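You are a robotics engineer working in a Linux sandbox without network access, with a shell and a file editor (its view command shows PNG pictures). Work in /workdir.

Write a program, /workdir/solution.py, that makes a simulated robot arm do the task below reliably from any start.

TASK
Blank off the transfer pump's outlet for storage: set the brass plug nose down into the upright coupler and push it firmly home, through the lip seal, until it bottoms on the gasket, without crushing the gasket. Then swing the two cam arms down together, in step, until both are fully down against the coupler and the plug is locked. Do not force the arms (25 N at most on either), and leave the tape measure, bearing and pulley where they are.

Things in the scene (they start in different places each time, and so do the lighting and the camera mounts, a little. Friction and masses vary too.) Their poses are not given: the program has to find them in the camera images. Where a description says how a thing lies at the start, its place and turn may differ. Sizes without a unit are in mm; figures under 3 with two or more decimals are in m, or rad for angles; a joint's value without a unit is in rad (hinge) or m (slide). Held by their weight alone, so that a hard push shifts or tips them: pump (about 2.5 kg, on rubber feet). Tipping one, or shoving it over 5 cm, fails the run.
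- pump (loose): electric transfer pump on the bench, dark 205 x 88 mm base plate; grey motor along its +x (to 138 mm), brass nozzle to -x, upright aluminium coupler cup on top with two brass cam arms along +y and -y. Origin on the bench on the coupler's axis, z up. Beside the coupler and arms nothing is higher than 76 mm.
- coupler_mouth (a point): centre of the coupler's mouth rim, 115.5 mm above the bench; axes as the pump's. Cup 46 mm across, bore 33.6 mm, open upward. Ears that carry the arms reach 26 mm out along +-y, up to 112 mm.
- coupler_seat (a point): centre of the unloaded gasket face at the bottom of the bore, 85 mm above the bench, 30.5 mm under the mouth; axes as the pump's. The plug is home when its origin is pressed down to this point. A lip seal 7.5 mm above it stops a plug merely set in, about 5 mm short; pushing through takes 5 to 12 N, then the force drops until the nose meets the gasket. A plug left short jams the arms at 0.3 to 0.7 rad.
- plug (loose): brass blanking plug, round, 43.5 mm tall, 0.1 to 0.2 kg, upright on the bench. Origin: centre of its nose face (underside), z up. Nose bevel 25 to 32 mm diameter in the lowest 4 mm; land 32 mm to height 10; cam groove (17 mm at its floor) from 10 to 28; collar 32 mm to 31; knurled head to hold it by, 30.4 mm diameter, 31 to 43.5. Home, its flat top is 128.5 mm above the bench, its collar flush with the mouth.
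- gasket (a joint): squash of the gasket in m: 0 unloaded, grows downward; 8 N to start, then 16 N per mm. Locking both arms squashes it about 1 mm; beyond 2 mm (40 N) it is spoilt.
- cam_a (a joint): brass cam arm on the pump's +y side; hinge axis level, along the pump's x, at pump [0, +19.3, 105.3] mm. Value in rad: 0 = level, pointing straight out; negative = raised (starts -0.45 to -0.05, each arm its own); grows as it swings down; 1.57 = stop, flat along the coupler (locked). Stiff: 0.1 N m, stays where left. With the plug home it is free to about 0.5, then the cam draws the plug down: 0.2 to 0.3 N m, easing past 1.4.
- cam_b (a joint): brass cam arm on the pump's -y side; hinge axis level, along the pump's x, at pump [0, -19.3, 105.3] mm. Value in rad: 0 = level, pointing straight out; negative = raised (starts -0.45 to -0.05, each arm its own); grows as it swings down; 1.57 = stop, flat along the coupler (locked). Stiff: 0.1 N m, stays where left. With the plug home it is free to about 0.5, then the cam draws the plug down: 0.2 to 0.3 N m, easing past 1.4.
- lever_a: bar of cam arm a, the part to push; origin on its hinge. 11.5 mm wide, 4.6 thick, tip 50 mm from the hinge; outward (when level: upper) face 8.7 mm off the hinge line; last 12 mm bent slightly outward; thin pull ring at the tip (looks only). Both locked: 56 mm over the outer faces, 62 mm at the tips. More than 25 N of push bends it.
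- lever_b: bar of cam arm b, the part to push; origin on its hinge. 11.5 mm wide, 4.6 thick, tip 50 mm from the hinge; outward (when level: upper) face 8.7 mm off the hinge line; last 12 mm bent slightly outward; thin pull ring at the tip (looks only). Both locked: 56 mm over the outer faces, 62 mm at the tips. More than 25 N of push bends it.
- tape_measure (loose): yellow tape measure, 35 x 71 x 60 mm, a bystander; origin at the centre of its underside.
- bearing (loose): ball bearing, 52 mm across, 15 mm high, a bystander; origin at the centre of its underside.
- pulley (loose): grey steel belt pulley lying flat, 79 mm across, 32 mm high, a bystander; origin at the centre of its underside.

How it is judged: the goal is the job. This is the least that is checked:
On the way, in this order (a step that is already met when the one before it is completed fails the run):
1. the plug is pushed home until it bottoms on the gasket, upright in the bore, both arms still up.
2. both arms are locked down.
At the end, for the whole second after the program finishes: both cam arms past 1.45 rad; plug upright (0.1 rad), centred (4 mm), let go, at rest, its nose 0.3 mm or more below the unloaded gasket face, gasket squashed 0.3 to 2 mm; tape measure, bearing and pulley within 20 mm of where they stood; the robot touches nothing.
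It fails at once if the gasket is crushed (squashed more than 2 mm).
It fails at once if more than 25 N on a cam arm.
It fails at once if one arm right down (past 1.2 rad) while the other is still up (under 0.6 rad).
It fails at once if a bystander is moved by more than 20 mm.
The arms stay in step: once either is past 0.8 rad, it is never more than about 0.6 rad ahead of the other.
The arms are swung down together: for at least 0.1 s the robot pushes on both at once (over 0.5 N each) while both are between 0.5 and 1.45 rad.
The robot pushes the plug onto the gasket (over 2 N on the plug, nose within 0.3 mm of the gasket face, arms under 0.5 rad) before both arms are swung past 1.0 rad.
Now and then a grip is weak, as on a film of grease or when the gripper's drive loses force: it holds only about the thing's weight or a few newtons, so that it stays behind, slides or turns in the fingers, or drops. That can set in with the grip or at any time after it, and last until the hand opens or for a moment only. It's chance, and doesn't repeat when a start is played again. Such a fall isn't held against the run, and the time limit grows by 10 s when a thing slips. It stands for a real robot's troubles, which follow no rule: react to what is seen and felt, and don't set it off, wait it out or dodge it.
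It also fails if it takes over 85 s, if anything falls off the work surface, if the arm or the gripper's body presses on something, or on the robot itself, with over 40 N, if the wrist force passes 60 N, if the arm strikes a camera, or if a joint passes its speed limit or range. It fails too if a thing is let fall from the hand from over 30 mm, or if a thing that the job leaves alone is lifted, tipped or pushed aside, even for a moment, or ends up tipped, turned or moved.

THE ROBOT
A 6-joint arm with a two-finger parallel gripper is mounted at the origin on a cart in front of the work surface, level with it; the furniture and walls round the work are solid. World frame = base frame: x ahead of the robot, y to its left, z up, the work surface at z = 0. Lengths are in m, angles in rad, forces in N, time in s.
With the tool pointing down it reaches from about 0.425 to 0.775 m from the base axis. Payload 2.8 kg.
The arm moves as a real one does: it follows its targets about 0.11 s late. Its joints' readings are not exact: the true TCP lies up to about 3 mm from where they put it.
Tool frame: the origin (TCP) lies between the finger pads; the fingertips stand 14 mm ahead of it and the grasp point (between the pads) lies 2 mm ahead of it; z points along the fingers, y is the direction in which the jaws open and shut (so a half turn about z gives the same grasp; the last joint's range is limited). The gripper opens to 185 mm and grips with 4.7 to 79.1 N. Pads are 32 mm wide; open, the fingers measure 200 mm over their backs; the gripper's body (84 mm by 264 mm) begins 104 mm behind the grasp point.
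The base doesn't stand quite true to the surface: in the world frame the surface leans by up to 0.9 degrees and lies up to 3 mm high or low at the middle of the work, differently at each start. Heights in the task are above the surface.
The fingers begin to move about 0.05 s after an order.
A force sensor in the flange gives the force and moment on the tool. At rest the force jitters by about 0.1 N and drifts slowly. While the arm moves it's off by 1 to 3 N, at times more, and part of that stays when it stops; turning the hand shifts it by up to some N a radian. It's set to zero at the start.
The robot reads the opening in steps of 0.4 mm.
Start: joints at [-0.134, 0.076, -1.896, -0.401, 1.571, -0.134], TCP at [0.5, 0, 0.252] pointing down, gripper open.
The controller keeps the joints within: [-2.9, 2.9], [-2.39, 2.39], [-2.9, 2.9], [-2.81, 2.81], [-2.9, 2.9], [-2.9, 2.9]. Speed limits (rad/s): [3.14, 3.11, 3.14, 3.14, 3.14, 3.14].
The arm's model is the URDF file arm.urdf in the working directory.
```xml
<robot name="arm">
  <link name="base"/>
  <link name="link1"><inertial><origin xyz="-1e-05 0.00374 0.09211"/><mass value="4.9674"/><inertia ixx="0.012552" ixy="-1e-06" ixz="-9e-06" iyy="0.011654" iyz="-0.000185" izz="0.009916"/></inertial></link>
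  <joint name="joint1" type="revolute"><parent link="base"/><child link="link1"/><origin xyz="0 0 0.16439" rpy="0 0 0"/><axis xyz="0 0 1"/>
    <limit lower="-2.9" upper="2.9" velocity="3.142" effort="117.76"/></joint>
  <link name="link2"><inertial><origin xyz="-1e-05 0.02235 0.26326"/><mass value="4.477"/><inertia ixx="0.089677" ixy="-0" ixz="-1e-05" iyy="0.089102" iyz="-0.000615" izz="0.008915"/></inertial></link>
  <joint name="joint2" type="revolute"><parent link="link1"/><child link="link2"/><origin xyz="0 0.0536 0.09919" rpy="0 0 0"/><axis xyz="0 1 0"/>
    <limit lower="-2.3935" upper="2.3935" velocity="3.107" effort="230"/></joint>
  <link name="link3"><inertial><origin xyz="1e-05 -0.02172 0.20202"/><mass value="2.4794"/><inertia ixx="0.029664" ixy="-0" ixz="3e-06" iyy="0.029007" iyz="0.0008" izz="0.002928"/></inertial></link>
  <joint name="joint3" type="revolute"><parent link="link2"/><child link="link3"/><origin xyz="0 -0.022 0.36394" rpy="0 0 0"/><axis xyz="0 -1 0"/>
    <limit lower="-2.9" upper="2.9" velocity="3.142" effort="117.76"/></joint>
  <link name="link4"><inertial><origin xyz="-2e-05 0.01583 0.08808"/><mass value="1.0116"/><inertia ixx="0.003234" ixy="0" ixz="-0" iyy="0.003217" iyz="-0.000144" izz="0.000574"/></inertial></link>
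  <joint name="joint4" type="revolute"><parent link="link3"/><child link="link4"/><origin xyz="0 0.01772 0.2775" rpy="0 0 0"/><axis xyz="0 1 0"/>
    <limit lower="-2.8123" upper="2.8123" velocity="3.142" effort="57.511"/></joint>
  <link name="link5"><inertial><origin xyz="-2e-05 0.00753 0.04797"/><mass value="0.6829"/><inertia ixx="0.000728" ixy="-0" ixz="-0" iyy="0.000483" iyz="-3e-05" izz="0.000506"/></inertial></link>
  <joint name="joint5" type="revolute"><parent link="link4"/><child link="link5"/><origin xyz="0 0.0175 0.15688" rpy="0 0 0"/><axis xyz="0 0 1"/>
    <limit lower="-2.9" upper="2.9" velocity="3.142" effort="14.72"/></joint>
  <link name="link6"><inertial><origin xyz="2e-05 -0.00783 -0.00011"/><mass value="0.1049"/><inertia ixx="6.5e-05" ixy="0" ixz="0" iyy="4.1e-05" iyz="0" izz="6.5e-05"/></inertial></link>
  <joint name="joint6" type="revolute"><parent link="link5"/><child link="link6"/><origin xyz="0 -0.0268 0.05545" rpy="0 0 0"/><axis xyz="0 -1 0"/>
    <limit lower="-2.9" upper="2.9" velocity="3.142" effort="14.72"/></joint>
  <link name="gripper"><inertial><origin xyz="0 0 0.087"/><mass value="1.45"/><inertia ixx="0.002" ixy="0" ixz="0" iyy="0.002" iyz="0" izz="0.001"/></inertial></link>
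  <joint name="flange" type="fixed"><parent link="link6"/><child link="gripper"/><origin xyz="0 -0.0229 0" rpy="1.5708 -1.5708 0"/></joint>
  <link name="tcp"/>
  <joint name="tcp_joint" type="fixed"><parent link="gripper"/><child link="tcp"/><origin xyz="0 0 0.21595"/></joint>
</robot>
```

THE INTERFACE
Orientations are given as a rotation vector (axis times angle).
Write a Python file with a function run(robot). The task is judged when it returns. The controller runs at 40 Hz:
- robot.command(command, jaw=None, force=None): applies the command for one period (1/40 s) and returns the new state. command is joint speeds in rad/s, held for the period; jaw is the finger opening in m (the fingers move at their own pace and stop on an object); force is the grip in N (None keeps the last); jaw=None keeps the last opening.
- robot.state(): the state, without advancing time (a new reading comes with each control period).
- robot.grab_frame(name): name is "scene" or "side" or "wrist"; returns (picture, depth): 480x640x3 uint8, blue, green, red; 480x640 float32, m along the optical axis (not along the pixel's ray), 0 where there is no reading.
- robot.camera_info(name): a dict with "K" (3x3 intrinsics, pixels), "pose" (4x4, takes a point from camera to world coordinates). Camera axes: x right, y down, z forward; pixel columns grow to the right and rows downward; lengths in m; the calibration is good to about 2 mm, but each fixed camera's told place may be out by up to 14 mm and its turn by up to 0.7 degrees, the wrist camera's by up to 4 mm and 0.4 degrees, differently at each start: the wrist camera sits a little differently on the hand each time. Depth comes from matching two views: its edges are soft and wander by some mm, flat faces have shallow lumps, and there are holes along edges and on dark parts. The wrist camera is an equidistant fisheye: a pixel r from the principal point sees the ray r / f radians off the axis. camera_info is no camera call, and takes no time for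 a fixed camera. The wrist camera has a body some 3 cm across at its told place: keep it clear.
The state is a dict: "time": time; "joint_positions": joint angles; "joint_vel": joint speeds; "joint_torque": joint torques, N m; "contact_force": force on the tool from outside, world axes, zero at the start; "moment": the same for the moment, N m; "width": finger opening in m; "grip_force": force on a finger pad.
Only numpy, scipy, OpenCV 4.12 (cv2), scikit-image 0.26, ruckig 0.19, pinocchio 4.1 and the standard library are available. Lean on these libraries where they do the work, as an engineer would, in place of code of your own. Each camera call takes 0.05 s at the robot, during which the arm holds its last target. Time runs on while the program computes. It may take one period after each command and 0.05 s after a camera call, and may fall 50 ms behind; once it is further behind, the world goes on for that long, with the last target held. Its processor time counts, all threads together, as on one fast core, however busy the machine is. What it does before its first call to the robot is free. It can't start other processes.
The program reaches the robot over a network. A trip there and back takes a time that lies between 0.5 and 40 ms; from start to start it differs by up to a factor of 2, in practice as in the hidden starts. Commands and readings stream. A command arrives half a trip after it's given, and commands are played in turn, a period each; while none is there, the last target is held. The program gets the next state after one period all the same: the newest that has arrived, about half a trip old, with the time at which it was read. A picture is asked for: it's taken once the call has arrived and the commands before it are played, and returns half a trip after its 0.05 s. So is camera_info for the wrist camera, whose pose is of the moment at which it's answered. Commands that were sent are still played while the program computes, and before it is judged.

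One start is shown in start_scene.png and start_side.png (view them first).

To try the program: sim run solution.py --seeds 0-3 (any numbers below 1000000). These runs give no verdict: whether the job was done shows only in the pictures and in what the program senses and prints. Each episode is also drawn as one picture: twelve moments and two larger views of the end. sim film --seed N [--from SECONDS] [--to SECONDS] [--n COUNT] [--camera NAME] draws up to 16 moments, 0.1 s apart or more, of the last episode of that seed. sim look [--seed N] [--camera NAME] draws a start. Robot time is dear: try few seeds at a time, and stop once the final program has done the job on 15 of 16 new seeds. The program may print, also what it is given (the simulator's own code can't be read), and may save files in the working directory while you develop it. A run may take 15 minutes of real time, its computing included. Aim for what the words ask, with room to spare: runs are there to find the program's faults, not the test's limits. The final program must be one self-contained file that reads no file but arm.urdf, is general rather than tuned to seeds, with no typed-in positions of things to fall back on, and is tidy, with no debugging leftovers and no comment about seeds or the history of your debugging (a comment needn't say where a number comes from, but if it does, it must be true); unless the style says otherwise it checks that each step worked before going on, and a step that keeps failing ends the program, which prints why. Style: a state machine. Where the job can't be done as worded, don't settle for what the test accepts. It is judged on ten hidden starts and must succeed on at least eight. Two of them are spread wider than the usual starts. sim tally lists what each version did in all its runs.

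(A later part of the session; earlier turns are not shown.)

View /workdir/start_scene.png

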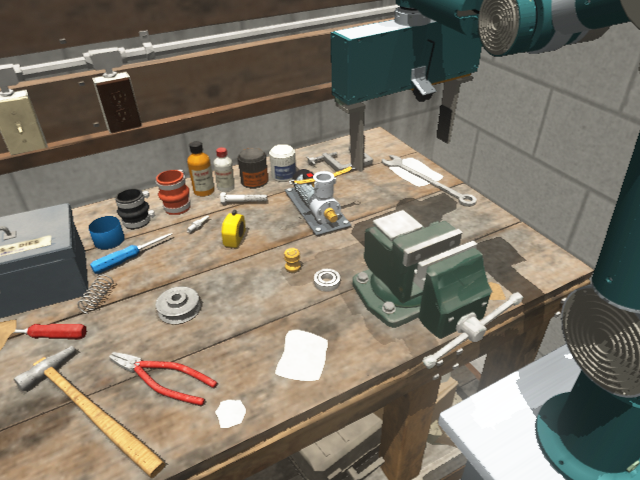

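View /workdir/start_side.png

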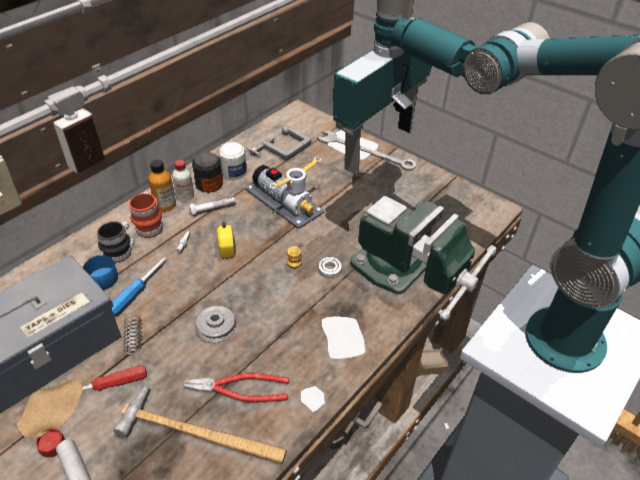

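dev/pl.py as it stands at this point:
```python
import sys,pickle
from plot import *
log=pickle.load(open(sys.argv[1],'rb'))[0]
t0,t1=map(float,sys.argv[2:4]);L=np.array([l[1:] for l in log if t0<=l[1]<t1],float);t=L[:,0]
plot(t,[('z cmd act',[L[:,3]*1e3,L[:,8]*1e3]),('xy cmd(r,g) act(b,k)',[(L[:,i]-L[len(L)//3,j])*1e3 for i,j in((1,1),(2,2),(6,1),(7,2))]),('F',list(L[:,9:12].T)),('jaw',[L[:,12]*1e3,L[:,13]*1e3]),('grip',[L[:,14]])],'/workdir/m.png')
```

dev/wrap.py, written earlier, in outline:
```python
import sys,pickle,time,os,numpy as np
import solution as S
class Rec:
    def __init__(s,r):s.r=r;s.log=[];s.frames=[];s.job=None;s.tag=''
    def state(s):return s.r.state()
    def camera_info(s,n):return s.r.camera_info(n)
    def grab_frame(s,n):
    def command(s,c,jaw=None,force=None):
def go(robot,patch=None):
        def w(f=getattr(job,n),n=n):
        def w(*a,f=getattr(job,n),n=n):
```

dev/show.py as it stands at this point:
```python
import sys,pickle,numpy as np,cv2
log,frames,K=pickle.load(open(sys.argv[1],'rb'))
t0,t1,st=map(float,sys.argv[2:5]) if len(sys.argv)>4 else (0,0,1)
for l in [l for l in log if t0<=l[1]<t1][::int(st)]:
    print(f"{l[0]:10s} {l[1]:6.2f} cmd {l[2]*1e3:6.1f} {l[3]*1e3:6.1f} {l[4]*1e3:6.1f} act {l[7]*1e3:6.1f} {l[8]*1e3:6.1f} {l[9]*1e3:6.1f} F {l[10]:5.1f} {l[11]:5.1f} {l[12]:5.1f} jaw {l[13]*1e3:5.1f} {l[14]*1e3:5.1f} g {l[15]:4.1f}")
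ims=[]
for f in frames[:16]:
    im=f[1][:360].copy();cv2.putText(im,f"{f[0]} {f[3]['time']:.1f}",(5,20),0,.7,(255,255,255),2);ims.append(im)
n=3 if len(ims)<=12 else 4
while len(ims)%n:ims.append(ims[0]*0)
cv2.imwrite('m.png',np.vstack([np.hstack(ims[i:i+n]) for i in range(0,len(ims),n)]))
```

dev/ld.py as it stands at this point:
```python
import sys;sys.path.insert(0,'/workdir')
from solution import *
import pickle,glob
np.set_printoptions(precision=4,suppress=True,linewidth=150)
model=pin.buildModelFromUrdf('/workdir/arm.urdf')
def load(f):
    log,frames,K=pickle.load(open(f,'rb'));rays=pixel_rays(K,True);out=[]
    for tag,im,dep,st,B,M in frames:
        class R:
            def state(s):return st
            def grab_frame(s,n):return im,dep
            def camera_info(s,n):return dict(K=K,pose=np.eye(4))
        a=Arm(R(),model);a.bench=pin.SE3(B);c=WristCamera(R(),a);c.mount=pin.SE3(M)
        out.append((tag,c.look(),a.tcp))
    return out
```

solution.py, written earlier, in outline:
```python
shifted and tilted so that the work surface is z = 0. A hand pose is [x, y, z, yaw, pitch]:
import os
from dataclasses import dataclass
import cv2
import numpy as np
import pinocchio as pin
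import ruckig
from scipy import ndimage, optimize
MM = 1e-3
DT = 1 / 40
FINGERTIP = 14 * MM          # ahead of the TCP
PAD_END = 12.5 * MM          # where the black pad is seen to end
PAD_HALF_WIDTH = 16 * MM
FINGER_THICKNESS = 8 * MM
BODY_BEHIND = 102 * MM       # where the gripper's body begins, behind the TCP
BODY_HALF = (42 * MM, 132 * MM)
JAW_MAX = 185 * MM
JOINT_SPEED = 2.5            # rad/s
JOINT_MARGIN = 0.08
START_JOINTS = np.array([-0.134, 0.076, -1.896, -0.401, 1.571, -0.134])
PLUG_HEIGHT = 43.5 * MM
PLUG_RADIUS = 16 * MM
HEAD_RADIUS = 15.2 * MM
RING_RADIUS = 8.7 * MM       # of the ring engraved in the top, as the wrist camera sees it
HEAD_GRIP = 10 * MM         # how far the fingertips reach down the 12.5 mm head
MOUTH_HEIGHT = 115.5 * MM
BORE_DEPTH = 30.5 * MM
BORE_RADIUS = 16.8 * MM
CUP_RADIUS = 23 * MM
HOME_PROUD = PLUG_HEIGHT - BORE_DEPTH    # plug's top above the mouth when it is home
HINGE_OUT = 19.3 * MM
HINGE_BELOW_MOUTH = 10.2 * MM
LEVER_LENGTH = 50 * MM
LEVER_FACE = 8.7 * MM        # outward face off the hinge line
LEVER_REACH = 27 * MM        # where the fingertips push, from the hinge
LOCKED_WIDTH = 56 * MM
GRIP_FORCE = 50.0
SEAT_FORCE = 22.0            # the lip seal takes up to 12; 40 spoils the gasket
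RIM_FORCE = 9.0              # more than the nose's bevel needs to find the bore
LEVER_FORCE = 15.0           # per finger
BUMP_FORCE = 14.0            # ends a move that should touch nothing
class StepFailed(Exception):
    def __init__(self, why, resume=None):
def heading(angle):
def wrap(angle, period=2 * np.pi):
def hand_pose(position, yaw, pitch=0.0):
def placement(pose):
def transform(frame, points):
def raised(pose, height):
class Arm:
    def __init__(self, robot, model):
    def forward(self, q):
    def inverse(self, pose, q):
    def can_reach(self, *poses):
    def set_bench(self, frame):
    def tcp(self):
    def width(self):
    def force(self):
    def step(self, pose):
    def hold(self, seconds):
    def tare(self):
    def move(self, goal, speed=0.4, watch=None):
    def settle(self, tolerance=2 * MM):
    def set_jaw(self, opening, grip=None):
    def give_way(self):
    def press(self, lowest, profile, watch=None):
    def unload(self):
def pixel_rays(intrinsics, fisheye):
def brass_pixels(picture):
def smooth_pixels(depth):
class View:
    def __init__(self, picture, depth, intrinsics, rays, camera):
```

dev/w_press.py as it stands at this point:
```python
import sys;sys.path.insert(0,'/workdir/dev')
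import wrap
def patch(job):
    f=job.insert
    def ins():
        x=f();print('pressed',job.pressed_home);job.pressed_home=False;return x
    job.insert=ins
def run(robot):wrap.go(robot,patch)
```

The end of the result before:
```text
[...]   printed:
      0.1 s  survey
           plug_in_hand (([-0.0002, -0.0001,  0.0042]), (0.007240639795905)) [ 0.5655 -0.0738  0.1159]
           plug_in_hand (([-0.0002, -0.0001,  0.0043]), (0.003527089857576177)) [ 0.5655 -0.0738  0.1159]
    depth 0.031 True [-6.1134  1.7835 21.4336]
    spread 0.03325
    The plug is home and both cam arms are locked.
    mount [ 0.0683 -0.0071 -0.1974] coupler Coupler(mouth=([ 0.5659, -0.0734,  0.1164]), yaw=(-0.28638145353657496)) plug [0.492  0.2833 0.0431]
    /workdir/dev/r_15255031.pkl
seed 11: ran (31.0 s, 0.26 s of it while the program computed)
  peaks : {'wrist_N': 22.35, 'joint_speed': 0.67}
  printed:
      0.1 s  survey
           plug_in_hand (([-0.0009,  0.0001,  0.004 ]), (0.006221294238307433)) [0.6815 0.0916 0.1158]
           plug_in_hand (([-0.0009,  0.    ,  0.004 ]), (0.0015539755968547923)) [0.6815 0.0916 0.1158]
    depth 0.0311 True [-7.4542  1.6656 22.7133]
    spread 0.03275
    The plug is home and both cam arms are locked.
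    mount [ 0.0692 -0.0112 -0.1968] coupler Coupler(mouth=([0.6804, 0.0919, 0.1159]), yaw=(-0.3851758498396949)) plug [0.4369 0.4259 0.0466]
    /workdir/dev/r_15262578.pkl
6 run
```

```bash
cd /workdir; python dev/pl.py dev/r_15227443.pkl 9 31; cp m.png m2.png; cat > dev/w_drop0.py <<'E'
import sys;sys.path.insert(0,'/workdir/dev')
import wrap,numpy as np
from solution import *
def patch(job):
    def carry():
        a=job.arm;goal=job.over_mouth(.025);lim=[.3,.15,.06][int(job.plug[0]*1e4)%3]
        def watch():
            if np.linalg.norm((a.pose-goal)[:2])<lim:a.jaw=.034
        job.travel(goal,.034,.3,watch);a.jaw=.185;print('lim',lim)
        for stop in job.SWEEP[:2]:
            job.travel(hand_pose(stop[0] * heading(stop[1]) + [0, 0, .3], stop[1]));a.settle();job.look()
        return 'done'
    job.carry=carry
def run(robot):wrap.go(robot,patch)
E
sim run dev/w_drop0.py --seeds 12-15 | grep -E "seed|lim|pkl|fail"
```

View /workdir/m2.png

```text
seed 12: stopped at 0.00 s: the program stopped with an error, or used up its computing time (0.0 s)
  peaks (forces smoothed over 0.04 s; joint_speed as a share of its limit): {'wrist_N': 0.0, 'joint_speed': 0.0}
seed 13: stopped at 0.00 s: the program stopped with an error, or used up its computing time (0.0 s)
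  peaks (forces smoothed over 0.04 s; joint_speed as a share of its limit): {'wrist_N': 0.0, 'joint_speed': 0.0}
seed 14: stopped at 0.00 s: the program stopped with an error, or used up its computing time (0.0 s)
  peaks (forces smoothed over 0.04 s; joint_speed as a share of its limit): {'wrist_N': 0.0, 'joint_speed': 0.0}
seed 15: stopped at 0.00 s: the program stopped with an error, or used up its computing time (0.0 s)
  peaks (forces smoothed over 0.04 s; joint_speed as a share of its limit): {'wrist_N': 0.0, 'joint_speed': 0.0}
```

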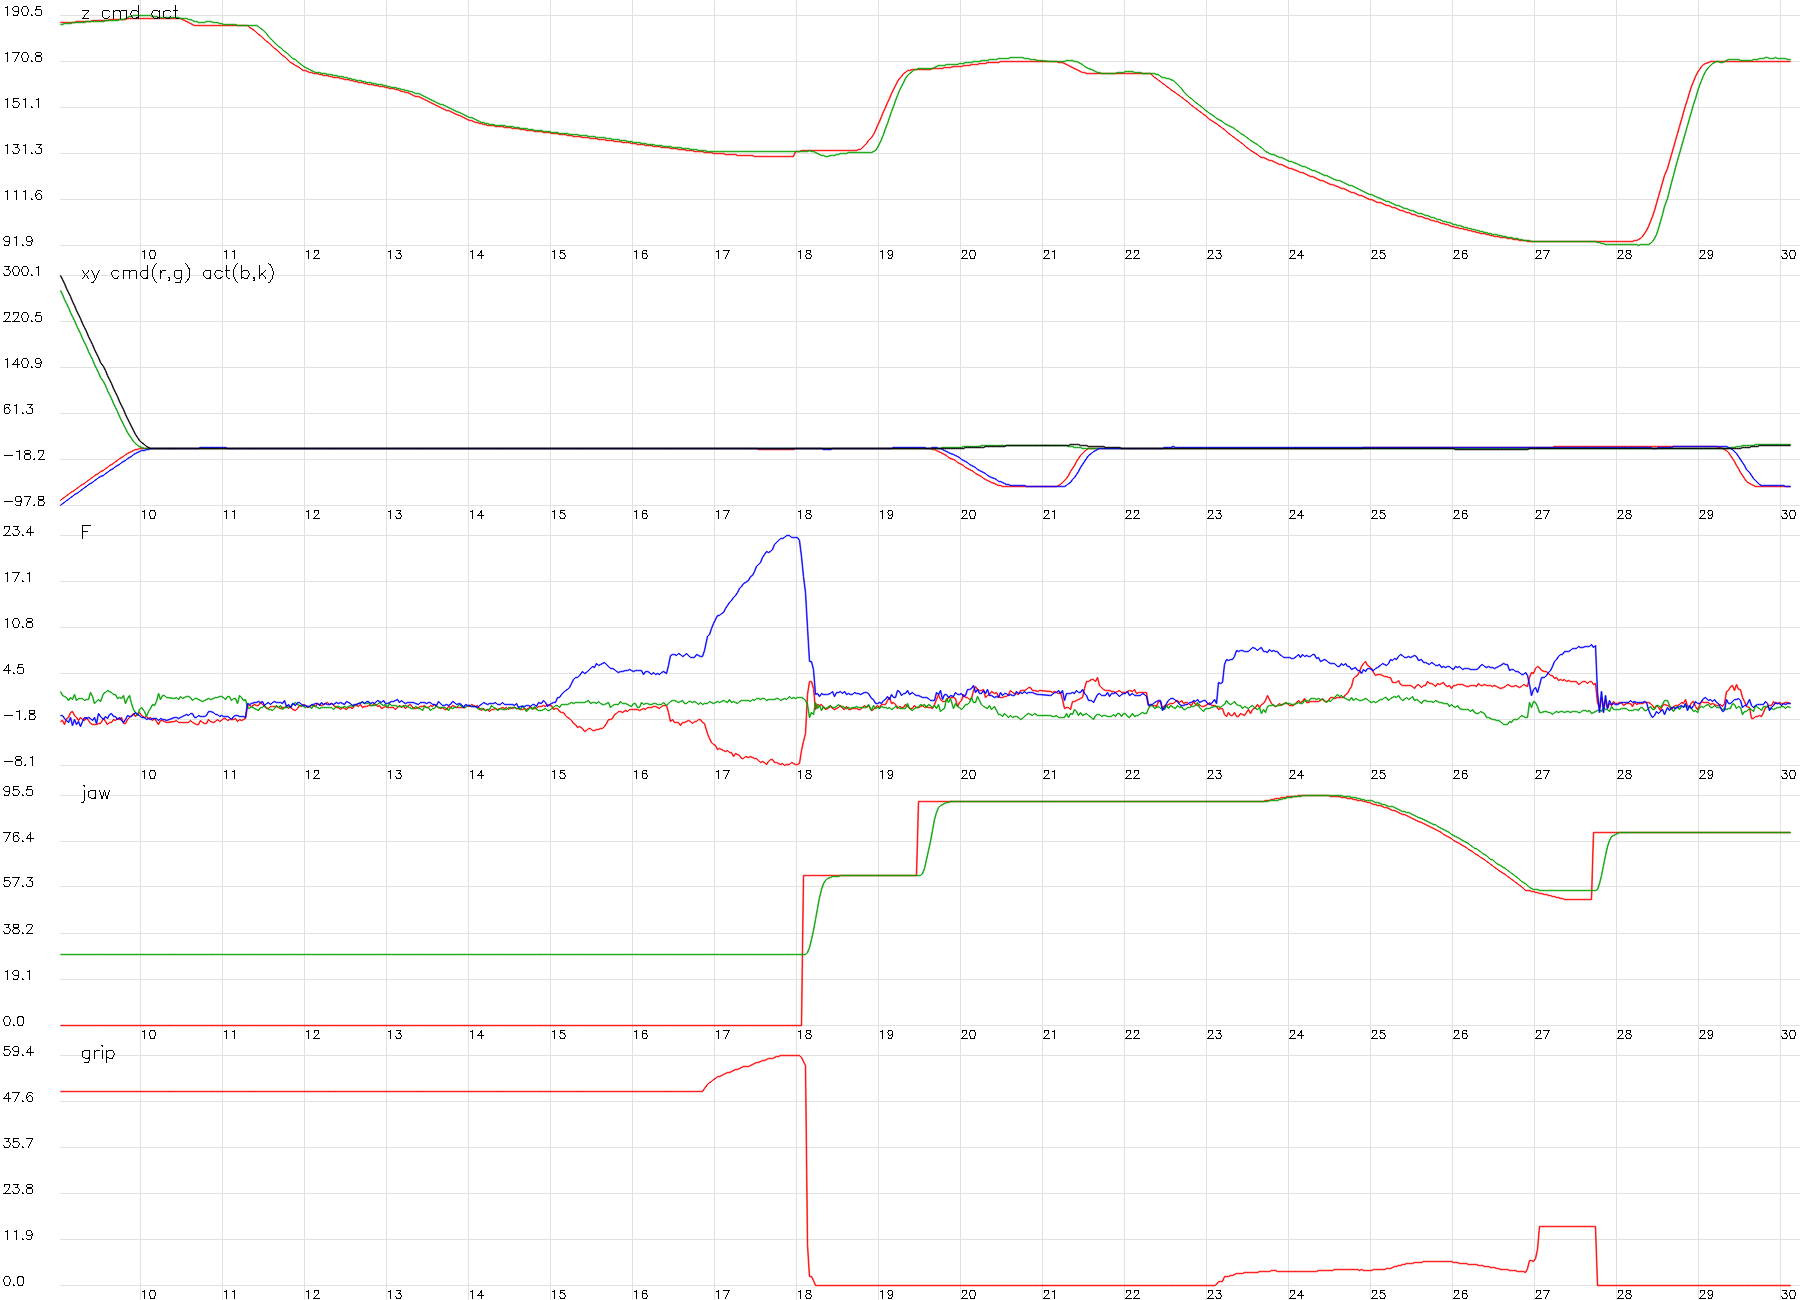

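```bash
cd /workdir; python dev/show.py dev/r_15227443.pkl 15 18.4 4 | cut -c11-; cat > dev/o3.py <<'E'
from ld import *
for tag,v,T in load('dev/r_15227443.pkl')[-2:]:
    m=np.array([0.6259, 0.0886, 0.1168]);print(tag,measure_plug_top(v,m+[0,0,.014])[0][2]-rim_height(v,m))
E
python dev/o3.py; sim run dev/w_drop0.py --seeds 12 | tail
```

```text
  15.01 cmd  626.5   88.4  139.8 act  626.6   88.3  140.3 F  -0.0  -0.4   0.3 jaw   0.0  29.1 g 50.0
  15.11 cmd  626.5   88.4  139.4 act  626.6   88.3  139.9 F  -0.8  -0.3   1.2 jaw   0.0  29.1 g 50.0
  15.21 cmd  626.5   88.4  138.9 act  626.7   88.4  139.6 F  -1.6   0.2   2.2 jaw   0.0  29.1 g 50.0
  15.31 cmd  626.5   88.4  138.5 act  626.7   88.4  139.2 F  -2.6   0.5   3.9 jaw   0.0  29.1 g 50.0
  15.41 cmd  626.4   88.4  138.0 act  626.7   88.5  138.8 F  -3.5   0.4   4.4 jaw   0.0  29.1 g 50.0
  15.51 cmd  626.3   88.4  137.6 act  626.7   88.5  138.3 F  -3.4   0.4   5.3 jaw   0.0  29.1 g 50.0
  15.61 cmd  626.3   88.4  137.2 act  626.7   88.4  138.0 F  -3.2   0.3   5.7 jaw   0.0  29.1 g 50.0
  15.71 cmd  626.2   88.4  136.7 act  626.7   88.4  137.5 F  -1.8   0.4   5.3 jaw   0.0  29.1 g 50.0
  15.81 cmd  626.2   88.4  136.3 act  626.7   88.4  137.1 F  -1.0   0.1   4.7 jaw   0.0  29.1 g 50.0
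  15.91 cmd  626.2   88.4  135.9 act  626.7   88.4  136.5 F  -0.6   0.3   4.8 jaw   0.0  29.1 g 50.0
  16.01 cmd  626.2   88.4  135.4 act  626.6   88.4  136.0 F  -0.6   0.3   4.7 jaw   0.0  29.1 g 50.0
  16.11 cmd  626.2   88.4  135.0 act  626.5   88.4  135.5 F  -0.6   0.4   4.8 jaw   0.0  29.1 g 50.0
  16.21 cmd  626.2   88.4  134.5 act  626.5   88.4  135.0 F  -0.3   0.2   4.5 jaw   0.0  29.1 g 50.0
  16.31 cmd  626.2   88.4  134.1 act  626.5   88.4  134.6 F  -0.2   0.2   4.4 jaw   0.0  29.1 g 50.0
  16.41 cmd  626.2   88.4  133.6 act  626.4   88.4  134.1 F  -0.1   0.1   4.4 jaw   0.0  29.1 g 50.0
  16.51 cmd  626.2   88.4  133.2 act  626.4   88.4  133.8 F  -2.3   0.7   7.0 jaw   0.0  29.1 g 50.0
  16.61 cmd  626.2   88.4  132.8 act  626.4   88.4  133.4 F  -2.4   0.6   6.7 jaw   0.0  29.1 g 50.0
  16.71 cmd  626.2   88.4  132.4 act  626.4   88.4  132.9 F  -2.1   0.5   6.6 jaw   0.0  29.1 g 50.0
  16.81 cmd  626.2   88.4  132.0 act  626.4   88.4  132.5 F  -2.0   0.1   6.8 jaw   0.0  29.5 g 50.0
  16.91 cmd  626.2   88.4  131.6 act  626.4   88.4  132.2 F  -3.9   0.3   9.5 jaw   0.0  29.5 g 51.8
  17.01 cmd  626.2   88.4  131.2 act  626.6   88.4  132.2 F  -5.5   0.4  11.7 jaw   0.0  29.5 g 53.5
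  17.11 cmd  626.0   88.4  130.9 act  626.7   88.4  132.1 F  -6.2   0.7  12.7 jaw   0.0  29.5 g 54.5
  17.21 cmd  625.9   88.4  130.6 act  626.7   88.4  132.1 F  -6.4   0.5  14.4 jaw   0.0  29.5 g 55.2
  17.31 cmd  625.7   88.4  130.4 act  626.8   88.4  132.1 F  -6.8   0.6  16.1 jaw   0.0  29.5 g 56.0
  17.41 cmd  625.5   88.5  130.2 act  626.8   88.4  132.1 F  -7.1   0.6  17.1 jaw   0.0  29.5 g 56.6
  17.51 cmd  625.4   88.5  130.0 act  626.8   88.4  132.1 F  -7.2   0.9  19.1 jaw   0.0  29.5 g 57.4
  17.61 cmd  625.2   88.5  129.8 act  626.9   88.4  132.1 F  -7.8   1.0  20.6 jaw   0.0  29.5 g 58.2
  17.71 cmd  625.0   88.5  129.7 act  626.9   88.4  132.1 F  -7.4   0.8  21.4 jaw   0.0  29.5 g 58.7
  17.81 cmd  624.9   88.5  129.6 act  626.9   88.4  132.1 F  -8.0   0.7  22.9 jaw   0.0  29.5 g 59.3
  17.91 cmd  624.9   88.5  129.6 act  626.9   88.4  132.1 F  -8.0   1.3  23.2 jaw   0.0  29.5 g 59.4
  18.01 cmd  626.9   88.4  132.1 act  626.9   88.4  132.1 F  -8.1   1.0  23.0 jaw   0.0  29.5 g 59.4
  18.11 cmd  626.9   88.4  132.3 act  626.9   88.4  132.1 F  -3.8   0.7  15.5 jaw  62.0  29.5 g 56.8
  18.21 cmd  626.9   88.4  132.3 act  626.8   88.3  132.0 F   2.4  -1.2   5.0 jaw  62.0  39.4 g  1.3
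  18.31 cmd  626.9   88.4  132.3 act  625.5   88.3  130.4 F   0.1  -0.6   1.6 jaw  62.0  56.4 g  0.0
check_seat 0.01373738100146496
check_lock 0.012557498828917879
seed 12: stopped at 0.00 s: the program stopped with an error, or used up its computing time (0.0 s)
  peaks (forces smoothed over 0.04 s; joint_speed as a share of its limit): {'wrist_N': 0.0, 'joint_speed': 0.0}
  printed:
    Traceback (most recent call last):
      File "/workdir/dev/w_drop0.py", line 14, in run
        def run(robot):wrap.go(robot,patch)
                       ^^^^^^^
    AttributeError: 'function' object has no attribute 'go'
1 run
```

```bash
cd /workdir; sed -i 's/^import wrap,numpy as np/import wrap as W,numpy as np/; s/wrap.go/W.go/' dev/w_drop0.py; sim run dev/w_drop0.py --seeds 12-15 | grep -E "seed|lim |pkl|fail"
```

```text
seed 12: ran (12.88 s, 0.17 s of it while the program computed)
    lim 0.3
    /workdir/dev/r_15351834.pkl
seed 13: ran (13.72 s, 0.21 s of it while the program computed)
    lim 0.15
    /workdir/dev/r_15355664.pkl
seed 14: ran (12.92 s, 0.18 s of it while the program computed)
    lim 0.15
    /workdir/dev/r_15353512.pkl
seed 15: ran (12.58 s, 0.19 s of it while the program computed)
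    lim 0.15
    /workdir/dev/r_15363925.pkl
seed 12 drawn, picture: /workdir/pics/film_28_12.png
seed 13 drawn, picture: /workdir/pics/film_28_13.png
seed 14 drawn, picture: /workdir/pics/film_28_14.png
seed 15 drawn, picture: /workdir/pics/film_28_15.png
```

```bash
cd /workdir; python -c "
import pickle,cv2,numpy as np
r=[]
for f in '15351834 15355664 15353512 15363925'.split():
    F=pickle.load(open(f'dev/r_{f}.pkl','rb'))[1];r.append(np.hstack([F[2][1][:360],F[-2][1][:360],F[-1][1][:360]]))
cv2.imwrite('m.png',np.vstack(r))"
```

View /workdir/m.png

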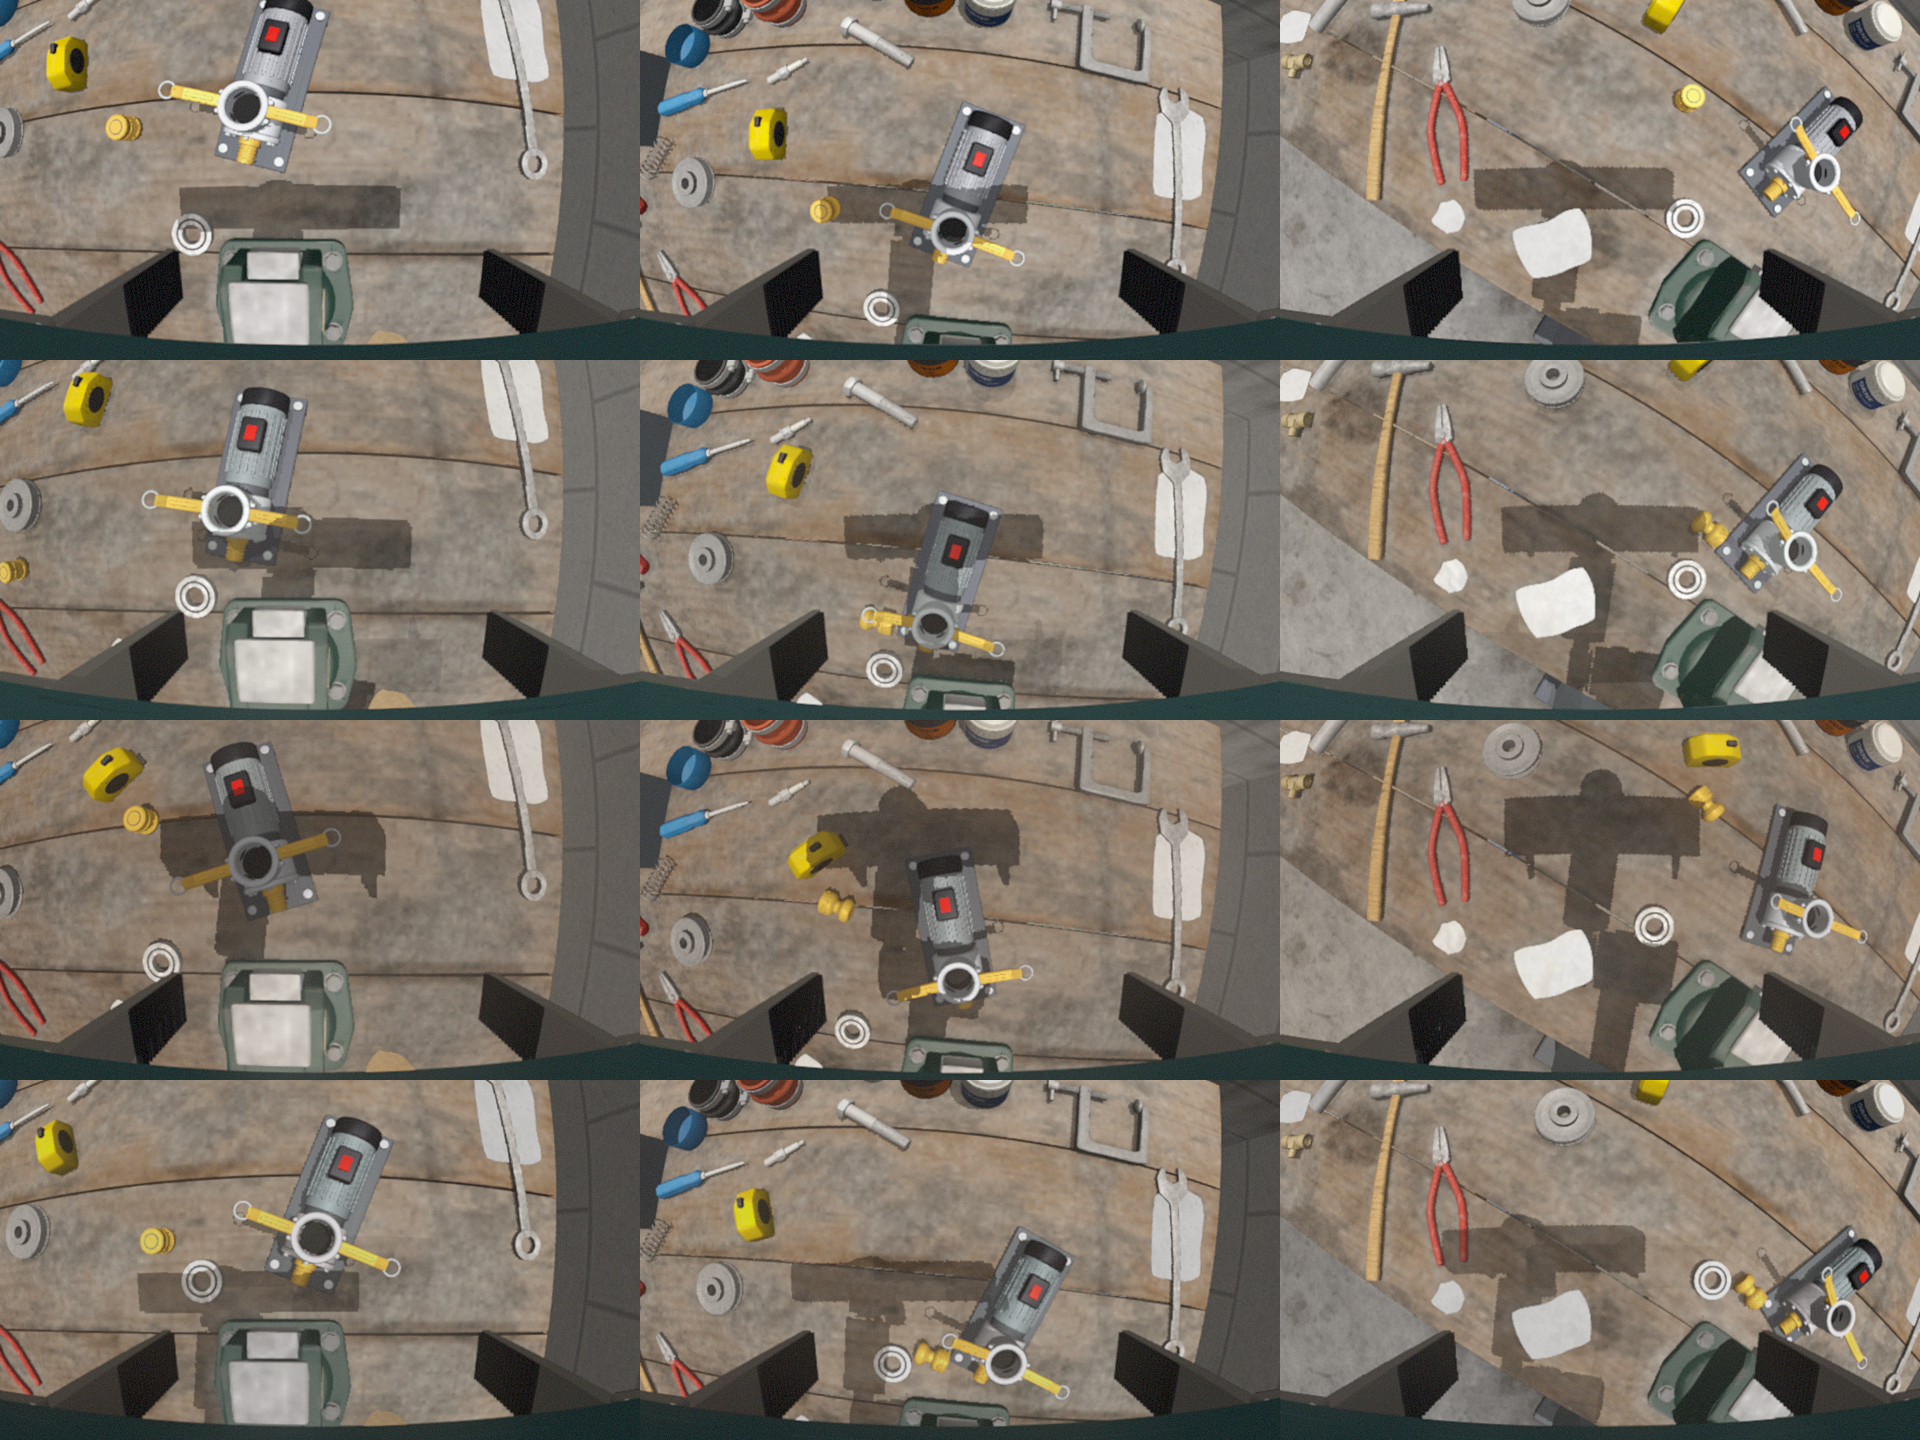

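```bash
cd /workdir; cat > dev/o4.py <<'E'
from ld import *
tag,v,T=load('dev/r_15353512.pkl')[-2]
P=v.points[170:200,175:220][v.brass[170:200,175:220]];g=np.median(P,axis=0).astype(float);g[2]=.016;print(g)
u=np.linspace(-.035,.035,700);P=g+u[:,None,None]*-T.rotation[:,0]+u[None,:,None]*T.rotation[:,1]
a=v.sample(v.picture,P,2).clip(0,255).astype('u1');h=cv2.applyColorMap(np.clip((v.sample(v.height,P))/.035*255,0,255).astype('u1'),20)
cv2.imwrite('m.png',np.hstack([a,h]))
E
python dev/o4.py
```

View /workdir/m.png

```text
[0.6507 0.2381 0.016 ]
```

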